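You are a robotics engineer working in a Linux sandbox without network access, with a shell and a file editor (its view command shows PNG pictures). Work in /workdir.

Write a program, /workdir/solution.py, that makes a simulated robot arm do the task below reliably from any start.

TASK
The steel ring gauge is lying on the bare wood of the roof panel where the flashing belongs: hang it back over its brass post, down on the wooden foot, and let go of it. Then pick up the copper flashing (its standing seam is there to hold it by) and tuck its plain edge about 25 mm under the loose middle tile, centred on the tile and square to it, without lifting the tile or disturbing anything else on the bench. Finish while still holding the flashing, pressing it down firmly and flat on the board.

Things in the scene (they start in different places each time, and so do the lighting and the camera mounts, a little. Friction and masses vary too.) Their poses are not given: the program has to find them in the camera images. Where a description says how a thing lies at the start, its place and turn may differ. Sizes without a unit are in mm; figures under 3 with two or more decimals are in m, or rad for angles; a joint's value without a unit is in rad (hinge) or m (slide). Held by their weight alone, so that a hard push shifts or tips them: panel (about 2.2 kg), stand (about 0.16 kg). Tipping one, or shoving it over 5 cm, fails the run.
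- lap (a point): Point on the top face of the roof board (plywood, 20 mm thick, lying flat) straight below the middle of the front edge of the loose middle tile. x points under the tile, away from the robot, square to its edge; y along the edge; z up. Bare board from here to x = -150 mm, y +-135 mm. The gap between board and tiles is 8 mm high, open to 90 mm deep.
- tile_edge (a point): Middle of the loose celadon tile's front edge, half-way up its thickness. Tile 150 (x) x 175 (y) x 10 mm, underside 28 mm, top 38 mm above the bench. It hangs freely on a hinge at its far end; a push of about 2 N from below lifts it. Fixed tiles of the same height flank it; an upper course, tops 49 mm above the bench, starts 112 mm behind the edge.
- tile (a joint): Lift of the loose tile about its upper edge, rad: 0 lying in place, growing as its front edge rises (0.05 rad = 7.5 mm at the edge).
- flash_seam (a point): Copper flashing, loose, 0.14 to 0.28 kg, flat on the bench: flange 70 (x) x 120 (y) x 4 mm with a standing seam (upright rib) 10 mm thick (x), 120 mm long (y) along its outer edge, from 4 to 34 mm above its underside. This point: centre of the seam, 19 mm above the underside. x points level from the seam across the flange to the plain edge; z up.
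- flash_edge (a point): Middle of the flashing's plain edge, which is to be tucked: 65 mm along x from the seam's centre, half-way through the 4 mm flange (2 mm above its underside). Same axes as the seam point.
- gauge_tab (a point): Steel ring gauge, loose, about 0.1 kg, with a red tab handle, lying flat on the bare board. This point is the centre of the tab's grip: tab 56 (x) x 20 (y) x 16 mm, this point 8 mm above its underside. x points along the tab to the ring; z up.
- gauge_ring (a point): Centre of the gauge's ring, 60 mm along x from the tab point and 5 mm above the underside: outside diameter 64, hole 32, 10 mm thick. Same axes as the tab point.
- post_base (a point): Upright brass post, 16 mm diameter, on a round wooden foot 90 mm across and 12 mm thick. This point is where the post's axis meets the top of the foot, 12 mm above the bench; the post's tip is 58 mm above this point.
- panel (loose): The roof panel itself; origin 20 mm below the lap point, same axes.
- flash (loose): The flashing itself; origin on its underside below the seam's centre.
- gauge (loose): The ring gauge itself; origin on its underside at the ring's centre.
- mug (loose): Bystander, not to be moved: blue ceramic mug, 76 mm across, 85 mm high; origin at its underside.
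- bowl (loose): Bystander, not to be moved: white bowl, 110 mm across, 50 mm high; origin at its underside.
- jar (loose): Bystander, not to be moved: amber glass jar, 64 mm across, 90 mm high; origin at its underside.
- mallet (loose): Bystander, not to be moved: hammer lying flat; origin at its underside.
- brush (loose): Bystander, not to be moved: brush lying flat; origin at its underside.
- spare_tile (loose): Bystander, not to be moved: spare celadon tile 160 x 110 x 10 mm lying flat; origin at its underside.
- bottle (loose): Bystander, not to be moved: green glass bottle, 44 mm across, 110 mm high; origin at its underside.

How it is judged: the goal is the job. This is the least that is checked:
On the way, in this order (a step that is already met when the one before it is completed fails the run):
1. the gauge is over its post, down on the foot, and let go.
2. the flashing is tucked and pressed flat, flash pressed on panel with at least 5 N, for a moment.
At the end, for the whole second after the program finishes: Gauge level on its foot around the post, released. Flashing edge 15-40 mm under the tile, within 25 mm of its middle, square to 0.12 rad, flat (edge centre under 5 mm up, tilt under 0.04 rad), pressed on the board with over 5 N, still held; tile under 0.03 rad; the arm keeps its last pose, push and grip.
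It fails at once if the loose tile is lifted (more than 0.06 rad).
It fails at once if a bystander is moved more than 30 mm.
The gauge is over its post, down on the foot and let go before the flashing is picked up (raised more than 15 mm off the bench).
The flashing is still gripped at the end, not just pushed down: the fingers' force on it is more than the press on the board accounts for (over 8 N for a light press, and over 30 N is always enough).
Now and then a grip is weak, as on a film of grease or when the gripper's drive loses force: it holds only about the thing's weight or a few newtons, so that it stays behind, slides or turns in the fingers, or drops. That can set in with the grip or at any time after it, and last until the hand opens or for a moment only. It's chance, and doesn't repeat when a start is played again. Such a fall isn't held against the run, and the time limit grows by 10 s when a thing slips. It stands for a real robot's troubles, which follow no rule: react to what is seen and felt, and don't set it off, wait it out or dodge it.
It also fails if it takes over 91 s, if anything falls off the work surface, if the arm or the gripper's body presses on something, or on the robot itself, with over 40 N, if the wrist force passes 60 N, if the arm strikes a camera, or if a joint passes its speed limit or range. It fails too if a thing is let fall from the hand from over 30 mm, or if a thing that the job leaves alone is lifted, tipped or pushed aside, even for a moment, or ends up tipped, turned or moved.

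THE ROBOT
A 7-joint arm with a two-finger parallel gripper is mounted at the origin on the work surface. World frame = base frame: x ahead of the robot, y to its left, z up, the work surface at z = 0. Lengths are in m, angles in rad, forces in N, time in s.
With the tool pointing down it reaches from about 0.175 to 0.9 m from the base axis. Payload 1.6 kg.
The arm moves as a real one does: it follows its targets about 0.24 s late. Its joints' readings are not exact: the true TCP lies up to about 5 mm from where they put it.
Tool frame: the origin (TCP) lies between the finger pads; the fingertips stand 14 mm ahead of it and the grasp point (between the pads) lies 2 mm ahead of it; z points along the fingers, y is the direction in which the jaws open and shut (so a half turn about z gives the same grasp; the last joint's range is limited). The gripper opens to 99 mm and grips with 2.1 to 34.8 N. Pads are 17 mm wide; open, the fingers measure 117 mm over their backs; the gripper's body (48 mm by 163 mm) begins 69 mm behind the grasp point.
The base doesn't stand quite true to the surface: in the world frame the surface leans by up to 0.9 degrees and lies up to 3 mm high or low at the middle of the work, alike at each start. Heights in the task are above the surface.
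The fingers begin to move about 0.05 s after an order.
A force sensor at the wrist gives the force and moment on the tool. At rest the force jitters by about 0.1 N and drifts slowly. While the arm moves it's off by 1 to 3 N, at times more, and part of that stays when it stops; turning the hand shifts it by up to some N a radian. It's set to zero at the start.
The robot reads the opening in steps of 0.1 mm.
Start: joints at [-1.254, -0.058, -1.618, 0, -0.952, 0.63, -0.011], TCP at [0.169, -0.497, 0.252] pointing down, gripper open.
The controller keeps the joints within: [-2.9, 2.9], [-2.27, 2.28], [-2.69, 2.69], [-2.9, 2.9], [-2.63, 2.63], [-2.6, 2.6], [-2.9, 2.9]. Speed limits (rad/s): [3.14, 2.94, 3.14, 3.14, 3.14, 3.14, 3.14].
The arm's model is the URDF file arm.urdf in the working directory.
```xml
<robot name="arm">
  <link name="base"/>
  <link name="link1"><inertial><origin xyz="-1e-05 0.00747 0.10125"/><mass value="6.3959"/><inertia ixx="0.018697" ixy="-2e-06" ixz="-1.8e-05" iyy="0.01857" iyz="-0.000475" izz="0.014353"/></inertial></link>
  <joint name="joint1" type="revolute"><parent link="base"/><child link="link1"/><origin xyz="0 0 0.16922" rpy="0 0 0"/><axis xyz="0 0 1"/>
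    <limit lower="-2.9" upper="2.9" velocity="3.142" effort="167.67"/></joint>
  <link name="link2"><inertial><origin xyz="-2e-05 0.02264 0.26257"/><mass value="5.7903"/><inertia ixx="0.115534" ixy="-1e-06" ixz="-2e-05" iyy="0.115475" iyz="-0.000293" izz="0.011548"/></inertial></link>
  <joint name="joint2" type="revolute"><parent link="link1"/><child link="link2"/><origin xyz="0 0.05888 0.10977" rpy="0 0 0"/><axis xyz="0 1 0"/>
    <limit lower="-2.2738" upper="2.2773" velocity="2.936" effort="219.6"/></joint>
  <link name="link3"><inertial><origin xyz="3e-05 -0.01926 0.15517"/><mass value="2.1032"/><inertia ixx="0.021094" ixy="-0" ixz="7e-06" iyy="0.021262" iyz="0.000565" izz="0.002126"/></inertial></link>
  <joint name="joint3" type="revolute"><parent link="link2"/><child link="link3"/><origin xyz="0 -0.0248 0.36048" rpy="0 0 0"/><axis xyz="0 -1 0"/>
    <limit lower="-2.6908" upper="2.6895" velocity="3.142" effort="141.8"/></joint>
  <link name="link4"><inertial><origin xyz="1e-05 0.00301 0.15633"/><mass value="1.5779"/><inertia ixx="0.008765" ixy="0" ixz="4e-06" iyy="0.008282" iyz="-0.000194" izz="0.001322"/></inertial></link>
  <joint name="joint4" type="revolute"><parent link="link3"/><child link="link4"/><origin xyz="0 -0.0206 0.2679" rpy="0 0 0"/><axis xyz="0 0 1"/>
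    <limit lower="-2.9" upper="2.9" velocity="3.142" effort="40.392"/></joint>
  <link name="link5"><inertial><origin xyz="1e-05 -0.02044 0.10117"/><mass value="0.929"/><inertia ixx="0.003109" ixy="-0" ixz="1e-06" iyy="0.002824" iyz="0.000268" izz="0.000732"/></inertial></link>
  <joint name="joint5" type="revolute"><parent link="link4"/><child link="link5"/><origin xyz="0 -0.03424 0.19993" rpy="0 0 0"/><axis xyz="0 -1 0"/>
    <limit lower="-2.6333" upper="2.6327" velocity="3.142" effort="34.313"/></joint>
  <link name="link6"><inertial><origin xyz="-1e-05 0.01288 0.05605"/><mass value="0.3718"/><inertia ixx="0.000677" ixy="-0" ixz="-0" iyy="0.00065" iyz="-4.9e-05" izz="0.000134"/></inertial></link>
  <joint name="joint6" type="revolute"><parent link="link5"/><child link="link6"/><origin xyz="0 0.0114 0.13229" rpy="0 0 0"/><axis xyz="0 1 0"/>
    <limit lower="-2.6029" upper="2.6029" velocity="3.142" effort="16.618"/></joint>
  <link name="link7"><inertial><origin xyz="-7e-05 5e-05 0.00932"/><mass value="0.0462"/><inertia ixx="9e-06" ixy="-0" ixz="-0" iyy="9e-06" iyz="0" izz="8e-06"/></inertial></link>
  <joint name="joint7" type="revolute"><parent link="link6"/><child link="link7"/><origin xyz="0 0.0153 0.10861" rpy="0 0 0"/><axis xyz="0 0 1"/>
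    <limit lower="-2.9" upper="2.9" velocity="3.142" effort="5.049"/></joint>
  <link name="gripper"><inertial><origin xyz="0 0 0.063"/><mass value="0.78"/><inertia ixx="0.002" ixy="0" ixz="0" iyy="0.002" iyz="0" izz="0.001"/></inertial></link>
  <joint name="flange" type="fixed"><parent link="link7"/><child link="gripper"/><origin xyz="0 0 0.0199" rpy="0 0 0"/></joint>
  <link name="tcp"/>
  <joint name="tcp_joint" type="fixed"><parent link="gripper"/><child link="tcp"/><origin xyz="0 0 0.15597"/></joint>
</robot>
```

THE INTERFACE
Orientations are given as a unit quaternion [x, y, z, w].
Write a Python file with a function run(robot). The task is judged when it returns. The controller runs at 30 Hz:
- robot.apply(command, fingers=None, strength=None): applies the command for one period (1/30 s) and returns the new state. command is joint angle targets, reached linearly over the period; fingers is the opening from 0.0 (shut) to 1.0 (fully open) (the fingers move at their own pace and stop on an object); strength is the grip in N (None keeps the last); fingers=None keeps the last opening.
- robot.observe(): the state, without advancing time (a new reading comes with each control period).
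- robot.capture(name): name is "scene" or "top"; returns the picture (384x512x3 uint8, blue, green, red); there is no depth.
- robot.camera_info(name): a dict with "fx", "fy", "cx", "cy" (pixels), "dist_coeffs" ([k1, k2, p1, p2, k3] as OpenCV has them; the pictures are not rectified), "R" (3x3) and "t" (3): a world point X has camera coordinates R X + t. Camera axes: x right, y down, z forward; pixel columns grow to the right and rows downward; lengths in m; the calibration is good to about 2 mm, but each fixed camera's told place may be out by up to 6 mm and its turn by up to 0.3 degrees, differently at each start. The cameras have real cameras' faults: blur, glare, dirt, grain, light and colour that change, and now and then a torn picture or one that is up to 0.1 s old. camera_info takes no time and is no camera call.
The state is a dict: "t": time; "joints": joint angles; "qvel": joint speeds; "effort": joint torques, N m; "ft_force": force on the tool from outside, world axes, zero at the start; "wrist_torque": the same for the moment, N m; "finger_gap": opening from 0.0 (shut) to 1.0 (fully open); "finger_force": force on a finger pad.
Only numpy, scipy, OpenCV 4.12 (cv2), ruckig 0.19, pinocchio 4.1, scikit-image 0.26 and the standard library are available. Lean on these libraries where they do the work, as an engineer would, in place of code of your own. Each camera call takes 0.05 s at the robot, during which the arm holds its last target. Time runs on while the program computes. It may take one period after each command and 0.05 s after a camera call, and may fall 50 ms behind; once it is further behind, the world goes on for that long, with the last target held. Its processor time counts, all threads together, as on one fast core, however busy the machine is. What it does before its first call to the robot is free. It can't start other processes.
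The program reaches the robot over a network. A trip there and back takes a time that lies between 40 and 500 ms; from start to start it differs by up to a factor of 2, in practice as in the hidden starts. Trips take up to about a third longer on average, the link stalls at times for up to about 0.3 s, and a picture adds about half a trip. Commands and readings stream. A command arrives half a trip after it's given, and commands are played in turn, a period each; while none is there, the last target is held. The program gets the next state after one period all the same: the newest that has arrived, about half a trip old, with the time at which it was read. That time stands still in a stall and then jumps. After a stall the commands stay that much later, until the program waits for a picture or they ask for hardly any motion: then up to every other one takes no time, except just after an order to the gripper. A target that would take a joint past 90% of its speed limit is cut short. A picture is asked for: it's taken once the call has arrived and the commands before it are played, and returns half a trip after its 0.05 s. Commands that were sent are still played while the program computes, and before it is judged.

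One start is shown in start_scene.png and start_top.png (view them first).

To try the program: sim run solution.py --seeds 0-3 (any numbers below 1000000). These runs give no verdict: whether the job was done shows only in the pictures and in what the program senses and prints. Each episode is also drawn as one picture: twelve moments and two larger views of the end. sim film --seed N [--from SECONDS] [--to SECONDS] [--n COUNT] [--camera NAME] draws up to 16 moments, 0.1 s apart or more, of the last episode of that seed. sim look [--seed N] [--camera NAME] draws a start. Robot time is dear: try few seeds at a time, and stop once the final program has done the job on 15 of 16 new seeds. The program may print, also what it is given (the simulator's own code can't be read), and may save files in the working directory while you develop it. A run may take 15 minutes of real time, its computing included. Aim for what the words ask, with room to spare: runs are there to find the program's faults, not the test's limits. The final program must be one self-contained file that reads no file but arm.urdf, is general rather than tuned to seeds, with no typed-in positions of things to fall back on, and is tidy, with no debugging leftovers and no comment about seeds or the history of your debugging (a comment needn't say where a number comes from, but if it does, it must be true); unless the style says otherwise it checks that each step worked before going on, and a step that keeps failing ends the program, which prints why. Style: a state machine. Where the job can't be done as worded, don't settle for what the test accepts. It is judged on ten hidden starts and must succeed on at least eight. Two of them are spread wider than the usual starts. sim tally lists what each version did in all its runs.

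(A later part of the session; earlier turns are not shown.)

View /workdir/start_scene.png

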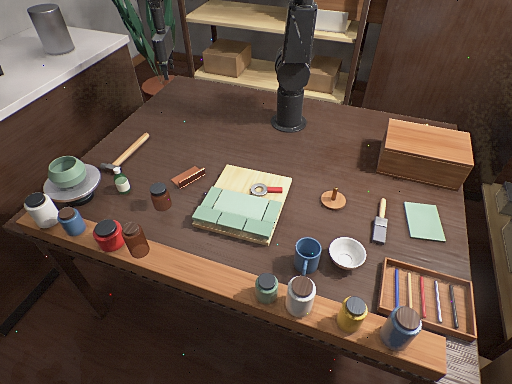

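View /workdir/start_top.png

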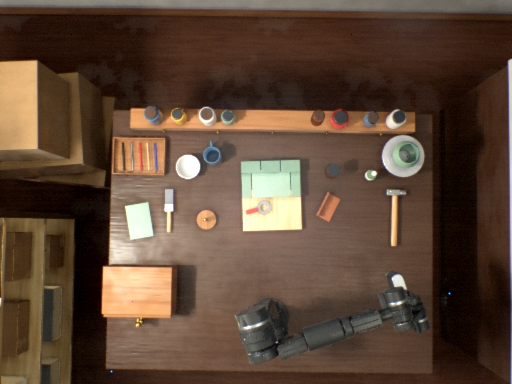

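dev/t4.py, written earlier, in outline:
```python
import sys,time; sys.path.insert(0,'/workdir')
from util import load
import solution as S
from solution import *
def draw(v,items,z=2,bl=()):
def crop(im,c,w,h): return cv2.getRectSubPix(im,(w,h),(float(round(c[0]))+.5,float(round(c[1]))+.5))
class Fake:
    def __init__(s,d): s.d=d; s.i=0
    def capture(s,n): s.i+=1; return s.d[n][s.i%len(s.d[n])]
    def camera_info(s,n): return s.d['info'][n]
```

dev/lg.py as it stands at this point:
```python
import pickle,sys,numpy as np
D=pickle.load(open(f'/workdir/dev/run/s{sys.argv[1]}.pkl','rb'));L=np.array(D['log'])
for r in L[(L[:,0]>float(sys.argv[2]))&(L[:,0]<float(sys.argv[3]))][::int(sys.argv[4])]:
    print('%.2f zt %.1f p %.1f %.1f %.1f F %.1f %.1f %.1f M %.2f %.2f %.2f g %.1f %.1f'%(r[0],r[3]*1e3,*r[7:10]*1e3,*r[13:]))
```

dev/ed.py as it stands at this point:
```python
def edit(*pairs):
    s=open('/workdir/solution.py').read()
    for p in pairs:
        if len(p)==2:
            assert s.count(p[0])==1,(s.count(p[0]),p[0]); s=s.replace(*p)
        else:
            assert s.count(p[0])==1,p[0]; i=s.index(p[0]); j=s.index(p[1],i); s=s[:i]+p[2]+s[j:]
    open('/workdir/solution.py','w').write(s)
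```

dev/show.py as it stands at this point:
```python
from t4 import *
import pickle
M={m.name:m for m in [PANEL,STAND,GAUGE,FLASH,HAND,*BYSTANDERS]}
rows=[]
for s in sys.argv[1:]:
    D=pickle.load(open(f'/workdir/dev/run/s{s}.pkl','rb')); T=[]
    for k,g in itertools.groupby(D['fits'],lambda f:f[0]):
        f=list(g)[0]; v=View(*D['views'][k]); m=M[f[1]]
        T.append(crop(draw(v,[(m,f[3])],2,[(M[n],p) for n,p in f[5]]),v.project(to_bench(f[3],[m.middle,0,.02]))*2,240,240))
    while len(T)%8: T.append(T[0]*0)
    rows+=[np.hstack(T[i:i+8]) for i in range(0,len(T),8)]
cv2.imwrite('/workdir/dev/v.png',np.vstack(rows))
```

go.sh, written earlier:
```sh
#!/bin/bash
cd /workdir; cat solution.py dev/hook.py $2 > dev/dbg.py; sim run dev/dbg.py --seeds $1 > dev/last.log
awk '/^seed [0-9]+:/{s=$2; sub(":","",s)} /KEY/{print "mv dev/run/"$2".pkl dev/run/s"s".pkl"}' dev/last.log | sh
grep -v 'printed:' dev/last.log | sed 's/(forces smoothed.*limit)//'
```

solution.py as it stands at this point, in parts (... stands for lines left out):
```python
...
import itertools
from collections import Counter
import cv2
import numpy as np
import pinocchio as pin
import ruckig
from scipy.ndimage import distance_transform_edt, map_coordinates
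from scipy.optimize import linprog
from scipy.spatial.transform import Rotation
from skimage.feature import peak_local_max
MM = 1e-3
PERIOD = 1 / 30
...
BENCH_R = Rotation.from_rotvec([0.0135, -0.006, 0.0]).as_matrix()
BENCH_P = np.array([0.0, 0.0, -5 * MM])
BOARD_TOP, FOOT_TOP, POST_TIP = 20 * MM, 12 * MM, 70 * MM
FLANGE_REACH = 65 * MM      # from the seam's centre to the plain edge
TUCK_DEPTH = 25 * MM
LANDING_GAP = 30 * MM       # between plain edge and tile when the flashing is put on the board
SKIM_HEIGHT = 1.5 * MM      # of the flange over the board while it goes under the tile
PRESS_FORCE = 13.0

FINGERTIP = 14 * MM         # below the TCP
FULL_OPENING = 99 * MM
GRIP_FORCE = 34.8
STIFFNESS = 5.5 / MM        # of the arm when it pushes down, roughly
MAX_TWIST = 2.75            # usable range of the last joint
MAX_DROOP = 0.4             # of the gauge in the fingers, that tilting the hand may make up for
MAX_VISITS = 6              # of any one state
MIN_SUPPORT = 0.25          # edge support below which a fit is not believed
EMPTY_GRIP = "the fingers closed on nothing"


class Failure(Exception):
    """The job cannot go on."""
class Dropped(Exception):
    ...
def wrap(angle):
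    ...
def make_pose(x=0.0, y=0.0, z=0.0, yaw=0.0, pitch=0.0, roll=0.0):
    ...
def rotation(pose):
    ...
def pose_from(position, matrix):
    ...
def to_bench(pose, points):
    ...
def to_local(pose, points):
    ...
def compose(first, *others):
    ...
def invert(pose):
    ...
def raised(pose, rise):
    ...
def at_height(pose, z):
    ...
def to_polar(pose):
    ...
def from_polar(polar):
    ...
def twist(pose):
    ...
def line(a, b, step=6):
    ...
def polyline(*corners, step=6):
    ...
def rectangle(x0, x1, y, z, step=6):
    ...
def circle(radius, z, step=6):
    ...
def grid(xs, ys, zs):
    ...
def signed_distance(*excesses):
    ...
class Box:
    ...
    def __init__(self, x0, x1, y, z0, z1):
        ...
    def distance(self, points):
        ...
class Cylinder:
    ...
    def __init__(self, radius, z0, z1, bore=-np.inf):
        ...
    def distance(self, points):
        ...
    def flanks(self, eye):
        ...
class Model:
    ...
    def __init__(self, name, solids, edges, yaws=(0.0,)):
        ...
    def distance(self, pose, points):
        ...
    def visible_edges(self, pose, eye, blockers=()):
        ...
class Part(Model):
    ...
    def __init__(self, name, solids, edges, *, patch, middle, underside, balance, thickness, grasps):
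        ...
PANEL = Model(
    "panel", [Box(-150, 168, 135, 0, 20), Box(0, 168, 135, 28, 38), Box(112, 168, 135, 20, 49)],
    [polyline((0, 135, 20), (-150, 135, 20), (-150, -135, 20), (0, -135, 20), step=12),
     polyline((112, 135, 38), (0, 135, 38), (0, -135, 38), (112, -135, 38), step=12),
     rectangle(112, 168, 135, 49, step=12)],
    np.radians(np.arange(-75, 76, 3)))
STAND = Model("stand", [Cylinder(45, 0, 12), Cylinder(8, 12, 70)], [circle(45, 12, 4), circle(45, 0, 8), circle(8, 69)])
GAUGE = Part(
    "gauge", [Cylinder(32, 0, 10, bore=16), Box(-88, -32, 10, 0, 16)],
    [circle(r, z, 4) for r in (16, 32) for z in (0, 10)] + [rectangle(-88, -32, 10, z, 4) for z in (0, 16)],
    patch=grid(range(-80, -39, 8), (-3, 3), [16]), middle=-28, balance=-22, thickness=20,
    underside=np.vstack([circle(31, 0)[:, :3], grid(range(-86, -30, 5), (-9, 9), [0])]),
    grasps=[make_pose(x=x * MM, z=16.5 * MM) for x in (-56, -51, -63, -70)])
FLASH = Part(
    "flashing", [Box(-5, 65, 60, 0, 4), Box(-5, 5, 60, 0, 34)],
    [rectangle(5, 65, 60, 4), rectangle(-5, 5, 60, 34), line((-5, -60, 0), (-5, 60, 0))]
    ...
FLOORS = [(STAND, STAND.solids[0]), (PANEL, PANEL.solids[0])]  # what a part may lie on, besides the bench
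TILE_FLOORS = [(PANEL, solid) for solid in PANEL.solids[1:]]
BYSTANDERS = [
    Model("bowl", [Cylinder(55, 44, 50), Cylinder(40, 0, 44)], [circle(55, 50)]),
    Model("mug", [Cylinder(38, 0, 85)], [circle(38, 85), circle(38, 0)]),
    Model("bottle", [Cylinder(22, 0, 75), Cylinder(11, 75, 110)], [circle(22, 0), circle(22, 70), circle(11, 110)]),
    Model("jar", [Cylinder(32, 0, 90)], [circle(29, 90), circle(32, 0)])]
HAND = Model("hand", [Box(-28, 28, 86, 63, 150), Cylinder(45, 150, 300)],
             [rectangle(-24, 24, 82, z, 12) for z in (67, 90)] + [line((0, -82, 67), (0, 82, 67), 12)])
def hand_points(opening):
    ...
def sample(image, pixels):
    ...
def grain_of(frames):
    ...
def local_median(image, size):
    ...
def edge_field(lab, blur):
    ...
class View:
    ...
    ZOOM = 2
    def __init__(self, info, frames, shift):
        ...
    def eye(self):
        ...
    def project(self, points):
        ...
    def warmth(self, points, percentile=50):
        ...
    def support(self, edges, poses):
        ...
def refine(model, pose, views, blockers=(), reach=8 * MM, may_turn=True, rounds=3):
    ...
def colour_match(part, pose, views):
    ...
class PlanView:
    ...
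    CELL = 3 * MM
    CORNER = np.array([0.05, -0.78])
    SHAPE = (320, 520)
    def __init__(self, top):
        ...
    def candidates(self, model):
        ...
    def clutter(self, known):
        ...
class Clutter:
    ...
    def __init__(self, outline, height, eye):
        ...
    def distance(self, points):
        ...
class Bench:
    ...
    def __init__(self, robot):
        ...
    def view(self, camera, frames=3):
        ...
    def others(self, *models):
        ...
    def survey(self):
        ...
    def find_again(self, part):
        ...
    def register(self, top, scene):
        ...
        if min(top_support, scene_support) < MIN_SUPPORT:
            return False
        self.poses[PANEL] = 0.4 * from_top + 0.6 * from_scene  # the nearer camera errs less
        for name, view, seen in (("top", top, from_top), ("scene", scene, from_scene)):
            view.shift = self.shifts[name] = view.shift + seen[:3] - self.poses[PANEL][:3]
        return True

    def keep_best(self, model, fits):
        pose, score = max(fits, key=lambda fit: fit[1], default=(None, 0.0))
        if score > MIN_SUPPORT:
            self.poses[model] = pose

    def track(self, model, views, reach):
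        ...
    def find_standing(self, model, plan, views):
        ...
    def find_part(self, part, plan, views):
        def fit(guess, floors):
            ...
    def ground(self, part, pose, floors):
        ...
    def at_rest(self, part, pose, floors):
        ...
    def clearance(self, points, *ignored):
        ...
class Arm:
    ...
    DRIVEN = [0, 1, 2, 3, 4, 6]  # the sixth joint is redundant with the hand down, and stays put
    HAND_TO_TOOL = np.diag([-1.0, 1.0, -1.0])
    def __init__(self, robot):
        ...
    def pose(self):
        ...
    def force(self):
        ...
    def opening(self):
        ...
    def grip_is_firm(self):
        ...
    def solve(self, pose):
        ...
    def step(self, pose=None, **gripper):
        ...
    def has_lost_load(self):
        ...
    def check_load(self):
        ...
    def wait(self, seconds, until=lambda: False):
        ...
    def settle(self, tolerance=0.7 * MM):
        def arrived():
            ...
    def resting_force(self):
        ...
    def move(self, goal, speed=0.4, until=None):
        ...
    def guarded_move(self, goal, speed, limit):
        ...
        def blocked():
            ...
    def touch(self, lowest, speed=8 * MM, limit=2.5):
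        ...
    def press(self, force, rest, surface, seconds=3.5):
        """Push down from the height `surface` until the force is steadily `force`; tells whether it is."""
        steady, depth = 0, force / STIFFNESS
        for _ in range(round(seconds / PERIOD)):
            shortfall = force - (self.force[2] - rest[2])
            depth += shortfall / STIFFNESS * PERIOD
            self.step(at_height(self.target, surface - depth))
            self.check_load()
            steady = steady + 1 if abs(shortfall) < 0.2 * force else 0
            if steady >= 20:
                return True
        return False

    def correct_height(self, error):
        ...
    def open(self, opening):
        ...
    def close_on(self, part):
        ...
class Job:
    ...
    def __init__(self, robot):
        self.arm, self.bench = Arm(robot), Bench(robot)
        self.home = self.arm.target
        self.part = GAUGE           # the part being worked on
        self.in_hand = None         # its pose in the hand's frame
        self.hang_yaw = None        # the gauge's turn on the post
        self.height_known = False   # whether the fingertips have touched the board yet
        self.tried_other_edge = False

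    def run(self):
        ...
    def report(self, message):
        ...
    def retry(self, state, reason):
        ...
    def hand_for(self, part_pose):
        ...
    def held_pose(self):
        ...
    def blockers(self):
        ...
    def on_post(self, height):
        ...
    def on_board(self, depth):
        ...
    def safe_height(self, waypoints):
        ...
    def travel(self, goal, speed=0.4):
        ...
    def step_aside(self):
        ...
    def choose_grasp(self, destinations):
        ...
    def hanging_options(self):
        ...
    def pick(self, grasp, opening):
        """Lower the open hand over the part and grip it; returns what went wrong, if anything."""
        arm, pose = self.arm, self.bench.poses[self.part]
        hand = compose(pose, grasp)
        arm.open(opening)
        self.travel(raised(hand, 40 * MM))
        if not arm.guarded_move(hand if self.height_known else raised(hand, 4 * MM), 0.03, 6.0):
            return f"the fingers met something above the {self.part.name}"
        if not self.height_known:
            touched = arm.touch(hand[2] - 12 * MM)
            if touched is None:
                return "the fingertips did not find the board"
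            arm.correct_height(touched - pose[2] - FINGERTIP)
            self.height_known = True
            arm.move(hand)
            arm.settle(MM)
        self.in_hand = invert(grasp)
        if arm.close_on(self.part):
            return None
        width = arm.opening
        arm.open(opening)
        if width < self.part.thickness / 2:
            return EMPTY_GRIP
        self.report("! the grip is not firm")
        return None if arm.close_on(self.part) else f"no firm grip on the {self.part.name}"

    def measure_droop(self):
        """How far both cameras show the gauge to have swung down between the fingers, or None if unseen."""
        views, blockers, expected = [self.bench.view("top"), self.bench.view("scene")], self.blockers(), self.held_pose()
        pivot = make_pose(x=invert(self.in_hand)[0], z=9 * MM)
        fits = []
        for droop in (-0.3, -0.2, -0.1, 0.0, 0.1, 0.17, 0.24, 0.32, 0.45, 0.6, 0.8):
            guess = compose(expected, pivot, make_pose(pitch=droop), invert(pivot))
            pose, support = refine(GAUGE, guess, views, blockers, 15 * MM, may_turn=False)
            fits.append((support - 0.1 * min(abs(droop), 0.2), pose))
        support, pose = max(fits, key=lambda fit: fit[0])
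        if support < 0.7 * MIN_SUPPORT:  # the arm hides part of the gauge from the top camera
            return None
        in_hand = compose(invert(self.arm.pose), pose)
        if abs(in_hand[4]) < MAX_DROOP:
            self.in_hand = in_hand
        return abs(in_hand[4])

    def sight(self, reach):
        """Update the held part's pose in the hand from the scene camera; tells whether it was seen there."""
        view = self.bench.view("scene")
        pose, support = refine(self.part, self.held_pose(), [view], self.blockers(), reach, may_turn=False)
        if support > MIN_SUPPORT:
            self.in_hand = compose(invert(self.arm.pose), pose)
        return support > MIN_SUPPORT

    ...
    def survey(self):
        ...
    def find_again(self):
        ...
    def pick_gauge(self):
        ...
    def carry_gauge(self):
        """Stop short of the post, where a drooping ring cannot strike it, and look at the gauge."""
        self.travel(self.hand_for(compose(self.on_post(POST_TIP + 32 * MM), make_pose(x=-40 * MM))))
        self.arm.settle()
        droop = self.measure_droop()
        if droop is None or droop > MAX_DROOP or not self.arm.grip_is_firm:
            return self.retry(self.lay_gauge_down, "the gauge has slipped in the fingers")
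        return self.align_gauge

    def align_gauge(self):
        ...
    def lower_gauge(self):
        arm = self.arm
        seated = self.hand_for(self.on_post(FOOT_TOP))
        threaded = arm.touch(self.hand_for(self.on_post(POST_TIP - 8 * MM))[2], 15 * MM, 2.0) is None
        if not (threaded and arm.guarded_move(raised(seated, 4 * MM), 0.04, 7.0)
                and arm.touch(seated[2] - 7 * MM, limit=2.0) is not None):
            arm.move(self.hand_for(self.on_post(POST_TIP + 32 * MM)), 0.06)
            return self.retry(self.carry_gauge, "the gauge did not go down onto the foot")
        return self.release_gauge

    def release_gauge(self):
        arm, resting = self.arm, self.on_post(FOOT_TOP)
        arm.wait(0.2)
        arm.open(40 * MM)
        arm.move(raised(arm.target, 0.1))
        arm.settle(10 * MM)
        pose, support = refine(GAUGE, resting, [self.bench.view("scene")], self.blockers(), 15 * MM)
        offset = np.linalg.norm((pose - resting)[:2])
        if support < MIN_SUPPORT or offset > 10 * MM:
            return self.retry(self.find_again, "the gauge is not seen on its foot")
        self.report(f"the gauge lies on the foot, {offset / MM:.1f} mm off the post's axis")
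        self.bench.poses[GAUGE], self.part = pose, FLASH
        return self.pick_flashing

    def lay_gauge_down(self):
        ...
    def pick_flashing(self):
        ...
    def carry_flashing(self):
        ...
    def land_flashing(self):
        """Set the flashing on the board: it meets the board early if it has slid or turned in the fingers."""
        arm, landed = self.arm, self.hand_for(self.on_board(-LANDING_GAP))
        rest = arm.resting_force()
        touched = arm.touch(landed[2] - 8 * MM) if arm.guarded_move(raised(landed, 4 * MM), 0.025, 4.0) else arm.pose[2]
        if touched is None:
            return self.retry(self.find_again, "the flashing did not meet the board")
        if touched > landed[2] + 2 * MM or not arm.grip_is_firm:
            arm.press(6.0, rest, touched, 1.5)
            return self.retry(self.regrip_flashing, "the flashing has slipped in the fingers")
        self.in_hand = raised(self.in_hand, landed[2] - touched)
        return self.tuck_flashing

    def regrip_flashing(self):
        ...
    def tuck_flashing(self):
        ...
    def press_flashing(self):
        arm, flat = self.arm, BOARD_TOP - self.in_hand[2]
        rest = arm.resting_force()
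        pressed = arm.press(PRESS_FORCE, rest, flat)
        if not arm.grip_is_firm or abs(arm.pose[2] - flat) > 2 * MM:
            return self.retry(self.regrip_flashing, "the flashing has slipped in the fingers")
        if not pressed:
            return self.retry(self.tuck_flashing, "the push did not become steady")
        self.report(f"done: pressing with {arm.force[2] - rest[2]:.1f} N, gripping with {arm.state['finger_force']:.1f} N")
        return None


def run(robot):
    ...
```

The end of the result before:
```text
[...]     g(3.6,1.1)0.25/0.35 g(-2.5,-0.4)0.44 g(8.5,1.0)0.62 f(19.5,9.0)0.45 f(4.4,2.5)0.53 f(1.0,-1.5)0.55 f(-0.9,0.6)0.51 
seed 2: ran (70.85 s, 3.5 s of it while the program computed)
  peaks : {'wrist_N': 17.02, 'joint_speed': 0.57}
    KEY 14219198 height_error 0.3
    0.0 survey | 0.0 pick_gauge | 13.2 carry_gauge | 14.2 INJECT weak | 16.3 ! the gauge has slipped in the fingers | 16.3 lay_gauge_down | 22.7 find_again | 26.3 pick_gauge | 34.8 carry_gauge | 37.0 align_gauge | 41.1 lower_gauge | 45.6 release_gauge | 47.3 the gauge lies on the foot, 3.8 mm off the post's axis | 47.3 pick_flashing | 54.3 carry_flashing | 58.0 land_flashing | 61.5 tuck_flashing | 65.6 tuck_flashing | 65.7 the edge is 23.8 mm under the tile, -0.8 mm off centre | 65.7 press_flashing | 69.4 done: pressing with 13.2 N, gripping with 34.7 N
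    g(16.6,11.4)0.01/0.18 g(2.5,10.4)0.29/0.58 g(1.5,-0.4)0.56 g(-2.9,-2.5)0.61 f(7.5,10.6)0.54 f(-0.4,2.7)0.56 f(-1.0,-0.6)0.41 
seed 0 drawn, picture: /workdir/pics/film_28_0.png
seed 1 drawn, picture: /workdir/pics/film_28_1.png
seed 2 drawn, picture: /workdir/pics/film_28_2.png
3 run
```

```bash
cd /workdir/dev; cat > t7.py <<'E'
from t4 import *
import pickle
M={m.name:m for m in [PANEL,STAND,GAUGE,FLASH,HAND,*BYSTANDERS]}
T=[]
for s in sys.argv[1:]:
    D=pickle.load(open(f'/workdir/dev/run/s{s}.pkl','rb'))
    for k,g in itertools.groupby(D['fits'],lambda f:f[0]):
        g=list(g)
        if len(g)<2: continue
        print(s,np.round([f[4] for f in g],2)); f=g[3]; bl=[(M[n],p) for n,p in f[5]]
        for j in (0,1):
            v=View(*D['views'][k+j]); print('   ',np.round([refine(GAUGE,x[2],[v],bl,.015,False)[1] for x in g],2))
            T.append(crop(draw(v,[(GAUGE,f[2])],2,bl),v.project(f[2][:3])*2,240,240))
cv2.imwrite('/workdir/dev/v.png',np.hstack(T))
E
python3 t7.py 0 1 2; python3 lg.py 0 67 72 10
```

View /workdir/dev/v.png

```bash
cd /workdir; f=$(sim film --seed 2 --from 14 --to 24 --n 12 --camera scene | awk '/picture/{print $NF}'); cp $f dev/f.png
```

View /workdir/dev/f.png

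```text
0 [0.27 0.3  0.33 0.32 0.27 0.24 0.22 0.21 0.19 0.18 0.21]
    [0.43 0.42 0.42 0.36 0.35 0.35 0.36 0.36 0.35 0.35 0.37]
    [0.17 0.22 0.28 0.33 0.36 0.35 0.31 0.27 0.2  0.13 0.13]
1 [0.25 0.3  0.34 0.33 0.35 0.33 0.31 0.27 0.23 0.19 0.17]
    [0.28 0.29 0.29 0.28 0.32 0.32 0.31 0.29 0.27 0.27 0.21]
    [0.35 0.43 0.48 0.51 0.49 0.47 0.44 0.39 0.32 0.29 0.29]
2 [0.01 0.03 0.06 0.09 0.11 0.13 0.14 0.15 0.13 0.13 0.18]
    [0.12 0.14 0.15 0.14 0.12 0.12 0.12 0.12 0.1  0.09 0.17]
    [0.02 0.08 0.08 0.09 0.12 0.15 0.17 0.18 0.27 0.29 0.3 ]
2 [0.29 0.43 0.51 0.58 0.56 0.52 0.48 0.43 0.35 0.29 0.22]
    [0.58 0.59 0.59 0.59 0.59 0.58 0.58 0.58 0.55 0.52 0.43]
    [0.4  0.52 0.59 0.61 0.56 0.52 0.51 0.51 0.47 0.41 0.41]
68.42 zt 44.6 p 568.6 80.8 44.6 F -4.6 -8.5 -2.4 M -0.31 0.20 -0.10 g 9.8 31.0
68.76 zt 40.2 p 568.5 80.8 44.5 F -4.6 -8.7 -2.3 M -0.30 0.23 -0.09 g 9.8 31.0
69.09 zt 39.6 p 569.0 80.9 41.3 F -6.7 -8.3 3.1 M -0.26 0.46 -0.08 g 9.8 31.0
69.42 zt 39.1 p 569.0 80.9 40.0 F -5.3 -8.6 2.8 M -0.27 0.25 -0.09 g 9.8 31.0
69.76 zt 38.6 p 569.0 80.8 39.4 F -4.3 -8.9 2.8 M -0.32 0.10 -0.09 g 9.8 31.0
70.09 zt 38.2 p 569.0 80.8 38.8 F -3.3 -9.0 2.4 M -0.35 -0.05 -0.10 g 9.8 31.0
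70.42 zt 37.7 p 568.8 80.8 38.3 F -3.3 -8.7 2.9 M -0.35 -0.09 -0.11 g 9.8 31.0
70.75 zt 37.3 p 568.7 80.8 38.0 F -3.9 -9.0 5.3 M -0.36 0.01 -0.10 g 9.8 31.2
71.09 zt 37.0 p 568.7 80.8 37.9 F -4.8 -8.7 8.0 M -0.36 0.16 -0.10 g 9.8 31.1
71.42 zt 36.9 p 568.7 80.8 37.9 F -5.4 -8.9 9.1 M -0.34 0.24 -0.10 g 9.8 31.1
71.76 zt 36.8 p 568.7 80.8 37.9 F -5.8 -8.7 9.7 M -0.34 0.29 -0.10 g 9.8 31.0
```

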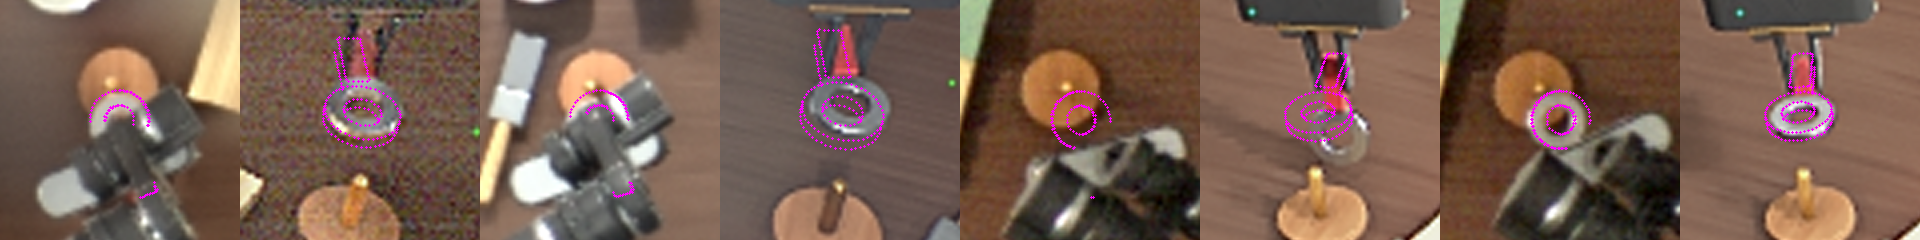

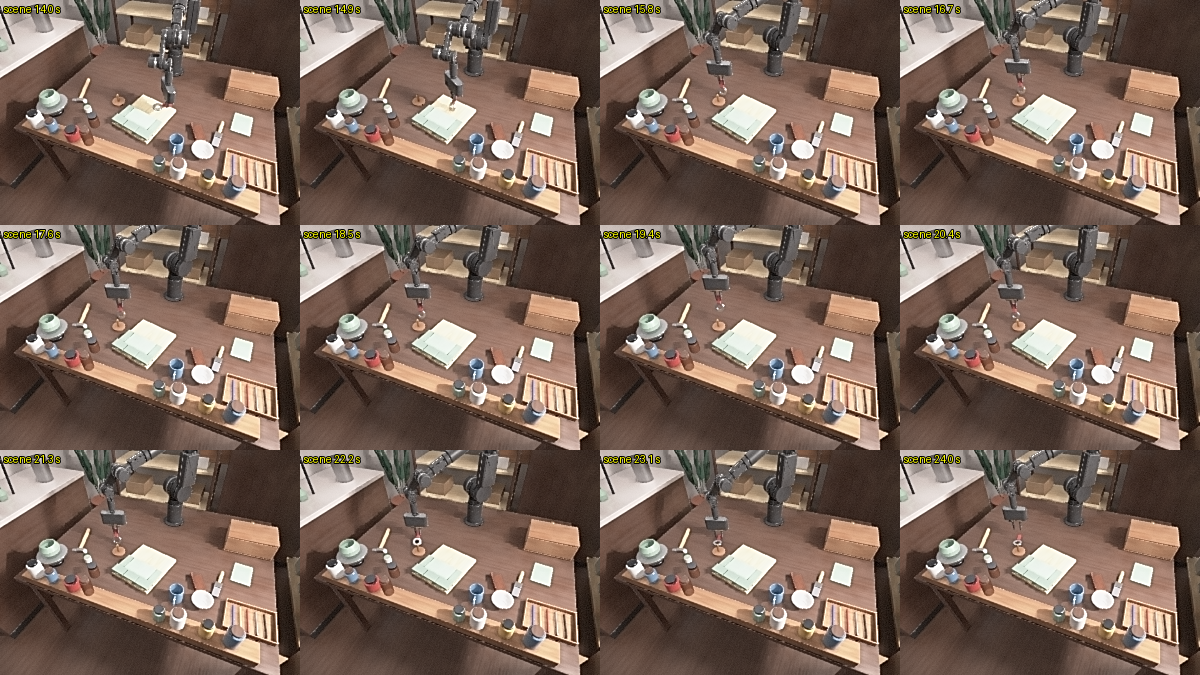

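```bash
cd /workdir/dev; python3 - <<'E'
from ed import edit
edit(
('    def measure_droop','    def sight(','''    def gauge_is_level(self):
        """Whether the held gauge looks level, rather than swung between the fingers; if so, note where it is."""
        view, blockers, expected = self.bench.view("scene"), self.blockers(), self.held_pose()
        pivot = make_pose(x=invert(self.in_hand)[0], z=9 * MM)

        def fit(droop):
            guess = compose(expected, pivot, make_pose(pitch=droop), invert(pivot))
            pose, support = refine(GAUGE, guess, [view], blockers, 18 * MM, may_turn=False)
            return pose, support - (np.linalg.norm(pose - guess) / (60 * MM)) ** 2  # far from the hand is unlikely

        pose, score = fit(0.0)
        if score + 0.03 < max(MIN_SUPPORT, *(fit(droop)[1] for droop in (-0.25, 0.22, 0.35, 0.5, 0.7, 0.9, 1.2))):
            return False
        self.in_hand = compose(invert(self.arm.pose), pose)
        return True

'''),
('''        droop = self.measure_droop()
        if droop is None or droop > MAX_DROOP or not self.arm.grip_is_firm:''','''        if not (self.arm.grip_is_firm and self.gauge_is_level()):'''),
('MAX_DROOP = 0.4             # of the gauge in the fingers, that tilting the hand may make up for\n',''),
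('        threaded = arm','    def release_gauge','''        threaded = arm.touch(self.hand_for(self.on_post(POST_TIP - 8 * MM))[2], 15 * MM, 2.0) is None
        if threaded and arm.guarded_move(raised(seated, 4 * MM), 0.04, 8.0):
            arm.touch(seated[2] - 4 * MM, limit=2.0)
            return self.release_gauge
        arm.move(self.hand_for(self.on_post(POST_TIP + 32 * MM)), 0.06)
        self.snags += 1
        return self.retry(self.carry_gauge if self.snags % 2 else self.lay_gauge_down, "the gauge caught on the post")

'''),
('''        self.tried_other_edge = False
''','''        self.snags = 0              # of the gauge on the post; every second one leads to a fresh grip
        self.tried_other_edge = False
'''),
('if support < MIN_SUPPORT or offset > 10 * MM:','if support < 1.4 * MIN_SUPPORT or offset > 10 * MM:'),
('if touched > landed[2] + 2 * MM or','if abs(touched - landed[2]) > MAX_SLIDE or'),
('abs(arm.pose[2] - flat) > 2 * MM:','abs(arm.pose[2] - flat) > MAX_SLIDE:'),
('''            steady = steady + 1''','''            if self.pose[2] < surface - 1.5 * MAX_SLIDE:
                return False
            steady = steady + 1'''),
('MAX_VISITS = 6 ','MAX_SLIDE = 2 * MM          # of a part in the fingers, before it is gripped afresh\nMAX_VISITS = 6 '),
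('self.travel(raised(hand, 40 * MM))','self.travel(raised(hand, 33 * MM), 0.5)'),
('''    def keep_best(self, model, fits):''','''    def keep_best(self, model, fits):'''),
('        if score > MIN_SUPPORT:\n            self.poses','        if score > (0.7 if model in BYSTANDERS else 1.0) * MIN_SUPPORT:  # a doubtful obstacle is avoided too\n            self.poses'),
)
E
./go.sh 11-15 dev/inj.py
```

```text
seed 11: ran (91.85 s, 4.56 s of it while the program computed)
  peaks : {'wrist_N': 18.61, 'joint_speed': 0.55}
    KEY 02366919 height_error 0.3
    0.0 survey | 0.0 pick_gauge | 12.9 ! the grip is not firm | 13.5 carry_gauge | 15.1 INJECT blip | 16.3 ! the gauge has slipped in the fingers | 16.3 lay_gauge_down | 21.9 find_again | 26.4 pick_gauge | 35.4 carry_gauge | 37.6 ! the gauge has slipped in the fingers | 37.6 lay_gauge_down | 43.1 find_again | 47.7 pick_gauge | 57.7 carry_gauge | 59.9 align_gauge | 62.8 lower_gauge | 67.6 release_gauge | 69.2 the gauge lies on the foot, 0.4 mm off the post's axis | 69.2 pick_flashing | 75.9 carry_flashing | 79.7 land_flashing | 83.2 tuck_flashing | 87.1 tuck_flashing | 87.2 the edge is 22.7 mm under the tile, -0.1 mm off centre | 87.2 press_flashing | 90.4 done: pressing with 12.9 N, gripping with 34.7 N
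    g(3.1,1.4)0.58/0.69 g(7.3,2.9)0.61/0.67 g(0.4,-0.6)0.63/0.60 g(-0.4,0.4)0.63 g(0.0,-0.4)0.62 f(-3.1,1.5)0.50 f(-1.5,-0.4)0.57 f(-1.9,0.4)0.44 
seed 12: ran (53.88 s, 2.79 s of it while the program computed)
  peaks : {'wrist_N': 17.63, 'joint_speed': 0.56}
    KEY 94083671 height_error 0.4
    0.0 survey | 0.0 pick_gauge | 11.5 carry_gauge | 14.6 align_gauge | 17.3 lower_gauge | 21.9 release_gauge | 23.4 the gauge lies on the foot, 1.5 mm off the post's axis | 23.4 pick_flashing | 29.8 carry_flashing | 33.1 land_flashing | 36.3 tuck_flashing | 40.3 tuck_flashing | 40.4 the edge is 23.0 mm under the tile, -1.5 mm off centre | 40.4 press_flashing | 41.0 INJECT weak | 42.1 ! the flashing has slipped in the fingers | 42.1 regrip_flashing | 43.4 tuck_flashing | 45.1 tuck_flashing | 45.2 the edge is 25.7 mm under the tile, -0.0 mm off centre | 45.2 press_flashing | 46.8 ! the flashing has slipped in the fingers | 46.8 regrip_flashing | 48.4 tuck_flashing | 48.9 the edge is 25.2 mm under the tile, -0.3 mm off centre | 48.9 press_flashing | 52.5 done: pressing with 13.2 N, gripping with 34.8 N
    g(-2.5,5.0)0.57/0.49 g(0.0,-1.0)0.56 g(0.0,1.5)0.67 f(8.9,7.5)0.58 f(-1.9,-0.2)0.55 f(-1.9,-1.1)0.42 f(-1.1,0.0)0.41 f(1.0,0.0)0.39 f(-0.6,-0.4)0.43 
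seed 13: ran (46.47 s, 2.56 s of it while the program computed)
  peaks : {'wrist_N': 18.34, 'joint_speed': 0.37}
    KEY 78655572 height_error 0.4
    0.0 survey | 0.0 pick_gauge | 11.8 carry_gauge | 14.7 align_gauge | 17.5 lower_gauge | 19.6 INJECT weak | 22.4 release_gauge | 24.1 the gauge lies on the foot, 2.6 mm off the post's axis | 24.1 pick_flashing | 30.8 carry_flashing | 34.3 land_flashing | 37.5 tuck_flashing | 41.6 tuck_flashing | 41.7 the edge is 23.2 mm under the tile, -0.8 mm off centre | 41.7 press_flashing | 45.0 done: pressing with 12.8 N, gripping with 34.8 N
    g(1.0,0.0)0.45/0.38 g(0.0,0.6)0.46 g(-2.5,0.8)0.58 f(2.9,1.4)0.53 f(0.0,2.5)0.55 f(-1.5,-0.6)0.50 
seed 14: ran (58.94 s, 2.66 s of it while the program computed)
  peaks : {'wrist_N': 19.64, 'joint_speed': 0.58}
    KEY 34385197 height_error 0.3
    0.0 survey | 0.0 pick_gauge | 13.6 carry_gauge | 16.7 align_gauge | 21.2 lower_gauge | 26.1 release_gauge | 27.7 the gauge lies on the foot, 6.4 mm off the post's axis | 27.7 pick_flashing | 35.6 carry_flashing | 36.4 INJECT weak | 40.6 land_flashing | 45.2 ! the flashing has slipped in the fingers | 45.2 regrip_flashing | 46.6 ! the grip is weak | 46.6 regrip_flashing | 47.7 tuck_flashing | 53.0 tuck_flashing | 53.1 the edge is 22.9 mm under the tile, 1.0 mm off centre | 53.1 press_flashing | 57.5 done: pressing with 12.9 N, gripping with 34.8 N
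    g(-3.5,3.5)0.51/0.51 g(1.4,0.4)0.53 g(-6.4,0.4)0.53 f(20.3,17.8)0.36 f(-17.8,-11.0)0.55 f(-1.9,0.6)0.47 
seed 15: ran (43.93 s, 3.18 s of it while the program computed)
  peaks : {'wrist_N': 19.56, 'joint_speed': 0.32}
    KEY 65996806 height_error 0.3
    0.0 survey | 0.0 pick_gauge | 11.7 carry_gauge | 14.4 align_gauge | 17.0 INJECT drop | 17.2 lower_gauge | 17.5 ! the gauge has left the fingers | 17.5 find_again | 20.7 pick_flashing | 29.5 carry_flashing | 32.1 land_flashing | 35.3 tuck_flashing | 39.1 tuck_flashing | 39.2 the edge is 22.3 mm under the tile, -1.2 mm off centre | 39.2 press_flashing | 42.5 done: pressing with 13.1 N, gripping with 34.8 N
    g(-0.4,4.6)0.48/0.42 g(0.0,1.0)0.45 f(0.6,-2.5)0.39 f(0.0,2.3)0.51 f(-2.5,-0.6)0.33 
seed 11 drawn, picture: /workdir/pics/film_33_11.png
seed 12 drawn, picture: /workdir/pics/film_33_12.png
seed 13 drawn, picture: /workdir/pics/film_33_13.png
seed 14 drawn, picture: /workdir/pics/film_33_14.png
seed 15 drawn, picture: /workdir/pics/film_33_15.png
5 run
```

```bash
cd /workdir/dev; python3 show.py 11 14 15; python3 -c "
import pickle,itertools,numpy as np
for s in (11,12,13,14,15):
  D=pickle.load(open(f'run/s{s}.pkl','rb'))
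  for k,g in itertools.groupby(D['fits'],lambda f:f[0]):
    g=list(g)
    if len(g)>1: print(s,[(round(float(f[4]),2),round(float(np.linalg.norm(f[3]-f[2])*1e3))) for f in g])
"; python3 lg.py 11 34.8 37.7 8;echo; python3 lg.py 12 43 47 8; echo; python3 lg.py 14 44 47.8 6; echo; python3 lg.py 11 47 57 12
```

View /workdir/dev/v.png

```text
11 [(0.58, 3), (0.34, 13), (0.69, 4), (0.69, 9), (0.68, 12), (0.66, 14), (0.63, 14), (0.48, 10)]
11 [(0.61, 8), (0.49, 19), (0.67, 2), (0.64, 6), (0.62, 8), (0.61, 9), (0.59, 9), (0.55, 6)]
11 [(0.63, 1), (0.5, 11), (0.6, 9), (0.58, 13), (0.56, 16), (0.54, 16), (0.56, 16), (0.59, 10)]
12 [(0.57, 6), (0.49, 11), (0.49, 16), (0.45, 21), (0.4, 21), (0.37, 16), (0.35, 17), (0.44, 25)]
13 [(0.45, 1), (0.29, 19), (0.38, 13), (0.33, 24), (0.26, 20), (0.25, 25), (0.25, 23), (0.19, 24)]
14 [(0.51, 5), (0.29, 12), (0.51, 18), (0.44, 21), (0.35, 21), (0.3, 21), (0.28, 21), (0.27, 22)]
15 [(0.48, 5), (0.34, 19), (0.42, 19), (0.39, 23), (0.3, 24), (0.28, 20), (0.28, 22), (0.23, 25)]
34.82 zt 16.5 p 453.0 275.9 17.0 F 1.7 1.5 -0.0 M -0.01 0.01 0.00 g 60.0 0.0
35.08 zt 16.5 p 453.1 275.9 16.7 F 1.6 1.5 0.3 M -0.01 0.02 0.00 g 28.7 0.0
35.35 zt 16.5 p 453.0 276.0 16.7 F 1.4 1.3 2.3 M -0.05 0.06 0.01 g 19.7 34.2
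35.62 zt 33.9 p 453.0 276.0 16.7 F 1.2 1.2 3.1 M -0.07 0.09 0.01 g 19.7 34.2
35.88 zt 93.6 p 450.8 274.8 25.6 F 1.5 1.3 -1.1 M -0.03 0.06 0.00 g 19.7 34.2
36.14 zt 118.4 p 453.1 277.0 73.9 F 0.9 0.8 -1.5 M -0.02 0.04 0.01 g 19.7 34.2
36.42 zt 118.5 p 453.8 277.5 112.3 F 1.9 1.0 -0.9 M -0.03 0.05 0.01 g 19.7 34.2
36.67 zt 118.5 p 458.0 274.7 117.3 F 0.5 -0.1 -1.3 M -0.02 0.10 0.00 g 19.7 34.2
36.95 zt 118.5 p 502.4 262.8 118.2 F 1.2 1.1 -1.7 M -0.03 0.01 0.00 g 19.7 34.2
37.22 zt 118.5 p 526.7 253.7 117.1 F 1.7 0.7 -0.4 M -0.04 0.03 0.00 g 19.7 34.2
37.48 zt 118.5 p 530.5 253.0 119.3 F 1.9 1.3 -0.9 M -0.03 0.05 0.00 g 19.7 34.8

43.02 zt 43.0 p 505.7 -37.5 42.8 F -0.3 0.6 -0.3 M -0.04 -0.03 -0.00 g 30.0 0.0
43.28 zt 43.0 p 505.5 -37.5 42.9 F -0.4 0.7 -1.4 M -0.03 -0.05 -0.01 g 9.8 34.8
43.56 zt 44.2 p 505.5 -37.5 42.9 F -0.2 0.4 -1.5 M -0.05 -0.08 -0.01 g 9.8 34.8
43.82 zt 44.5 p 505.2 -37.5 43.4 F -0.7 0.4 -2.2 M -0.03 0.01 -0.01 g 9.8 34.8
44.65 zt 44.5 p 505.6 -37.5 44.5 F -0.7 0.8 -2.4 M -0.04 -0.00 -0.01 g 9.8 34.8
44.92 zt 44.5 p 506.4 -37.4 44.9 F -0.7 0.8 -2.8 M -0.05 -0.01 -0.02 g 9.8 34.8
45.18 zt 44.5 p 508.3 -36.6 44.5 F -0.5 0.7 -2.2 M -0.04 0.01 -0.01 g 9.8 34.8
46.10 zt 40.3 p 508.7 -36.4 44.5 F -0.6 0.6 -1.8 M -0.03 0.00 -0.01 g 9.8 34.8
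46.37 zt 39.8 p 509.2 -36.4 42.0 F -1.8 0.9 3.4 M 0.01 0.21 -0.02 g 9.8 34.8
46.63 zt 39.4 p 509.2 -36.4 40.5 F -1.2 0.8 3.6 M -0.00 0.08 -0.01 g 9.8 34.8
46.90 zt 39.9 p 509.2 -36.5 39.8 F -0.2 0.8 3.7 M -0.04 -0.07 -0.02 g 9.8 34.8

44.02 zt 47.1 p 423.1 54.1 47.5 F 1.0 0.2 3.5 M 0.04 -0.18 0.02 g 10.0 2.1
44.23 zt 47.1 p 423.0 54.3 47.0 F 0.7 -0.8 3.5 M -0.14 -0.09 0.01 g 10.0 2.1
44.42 zt 47.0 p 423.0 54.5 47.0 F 0.4 -0.7 3.2 M -0.19 -0.05 -0.01 g 10.0 2.1
44.62 zt 46.9 p 423.0 54.6 47.0 F 0.1 -0.7 3.1 M -0.20 0.00 -0.02 g 10.0 2.1
44.68 zt 46.9 p 423.0 54.6 47.0 F -0.2 -1.0 3.3 M -0.22 0.05 -0.01 g 10.0 2.1
45.02 zt 46.8 p 423.0 54.6 46.9 F -0.8 -0.6 3.7 M -0.15 0.17 -0.02 g 10.0 2.1
45.23 zt 46.9 p 423.1 54.7 46.9 F -1.2 -0.1 3.5 M -0.06 0.19 -0.03 g 10.0 2.1
45.42 zt 46.9 p 423.3 54.7 46.8 F 0.1 0.4 0.1 M -0.01 0.01 -0.01 g 14.2 0.0
45.62 zt 46.0 p 423.3 54.7 46.7 F 0.1 0.3 0.2 M -0.01 0.01 -0.00 g 29.7 0.0
45.83 zt 43.0 p 423.4 54.7 46.7 F 0.2 0.4 0.2 M -0.02 0.01 -0.01 g 30.0 0.0
46.02 zt 43.0 p 423.5 54.7 44.9 F 0.1 0.3 -0.3 M -0.01 0.00 -0.00 g 30.0 0.0
46.22 zt 43.0 p 423.1 54.6 43.2 F 0.4 0.1 0.1 M -0.01 0.01 0.00 g 30.0 0.0
46.42 zt 43.0 p 423.3 54.6 43.1 F 0.2 0.2 -0.1 M -0.01 0.01 -0.00 g 13.3 0.0
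46.62 zt 43.0 p 423.4 54.6 43.1 F 0.0 0.2 0.9 M -0.01 0.08 -0.00 g 9.8 20.7
46.82 zt 43.1 p 423.3 54.6 43.1 F 0.0 0.1 1.1 M -0.02 0.07 -0.01 g 9.8 12.1
47.01 zt 43.1 p 423.3 54.7 43.0 F 0.0 0.1 -0.3 M -0.01 0.00 0.01 g 26.8 0.0
47.22 zt 43.0 p 423.3 54.7 43.0 F 0.2 0.1 -0.1 M -0.01 0.00 0.00 g 30.0 0.0
47.42 zt 43.0 p 423.3 54.7 43.0 F 0.0 -0.1 -0.0 M -0.01 0.01 -0.00 g 26.9 0.0
47.62 zt 43.0 p 423.3 54.7 43.0 F 0.2 -0.1 -0.0 M -0.01 0.02 0.01 g 9.8 34.8

47.01 zt 150.0 p 225.5 -352.6 150.7 F -1.4 -2.7 0.1 M -0.04 0.04 0.01 g 40.0 0.0
47.39 zt 150.0 p 141.7 -376.7 150.6 F -1.6 -1.0 0.3 M -0.02 0.03 0.01 g 40.0 0.0
50.11 zt 150.0 p 130.7 -378.0 150.0 F -0.2 0.2 0.1 M -0.00 0.01 -0.00 g 40.0 0.0
50.51 zt 160.8 p 130.7 -378.0 150.0 F -0.2 -0.0 0.3 M -0.01 -0.00 -0.00 g 60.0 0.0
50.92 zt 180.0 p 130.8 -378.4 168.2 F -0.8 -0.5 0.1 M -0.01 -0.00 0.01 g 60.0 0.0
51.31 zt 180.0 p 134.0 -377.6 179.4 F -0.9 -0.1 0.4 M -0.01 0.03 -0.01 g 60.0 0.0
51.71 zt 180.0 p 204.1 -360.0 180.0 F -2.4 -0.0 -0.3 M -0.03 0.04 -0.00 g 60.0 0.0
52.12 zt 180.0 p 345.7 -277.4 179.9 F -0.4 -0.7 -1.8 M -0.02 -0.00 0.00 g 60.0 0.0
52.52 zt 180.0 p 456.1 -129.7 179.8 F -0.6 0.0 -1.6 M -0.02 -0.02 -0.00 g 60.0 0.0
52.92 zt 180.0 p 501.4 62.5 179.8 F 1.2 -1.3 0.1 M -0.01 -0.02 -0.00 g 60.0 0.0
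53.31 zt 180.0 p 477.3 231.7 179.4 F 0.9 2.3 -0.3 M 0.04 0.01 -0.00 g 60.0 0.0
53.58 zt 180.0 p 460.4 277.8 179.4 F 1.0 1.5 0.0 M 0.02 0.02 0.00 g 60.0 0.0
54.12 zt 156.4 p 457.4 286.0 180.0 F 1.2 0.8 0.4 M -0.01 0.02 0.00 g 60.0 0.0
54.52 zt 60.6 p 458.4 287.1 147.3 F 2.4 2.0 0.9 M -0.02 0.02 -0.00 g 60.0 0.0
54.92 zt 49.5 p 456.0 285.4 62.6 F 2.1 0.5 -1.1 M -0.02 0.02 0.00 g 60.0 0.0
55.32 zt 49.5 p 457.8 286.8 51.2 F 1.5 1.5 0.3 M -0.02 0.02 0.00 g 60.0 0.0
55.71 zt 43.6 p 457.3 286.5 49.7 F 1.8 0.9 0.5 M -0.02 0.02 -0.01 g 60.0 0.0
56.12 zt 31.6 p 457.1 286.5 41.8 F 2.2 1.2 0.6 M -0.02 0.01 0.00 g 60.0 0.0
56.52 zt 19.6 p 457.2 286.5 30.1 F 1.5 1.3 0.1 M -0.01 0.02 0.00 g 60.0 0.0
56.92 zt 16.5 p 457.0 286.4 18.7 F 1.1 0.8 0.2 M -0.01 0.02 0.00 g 60.0 0.0
```

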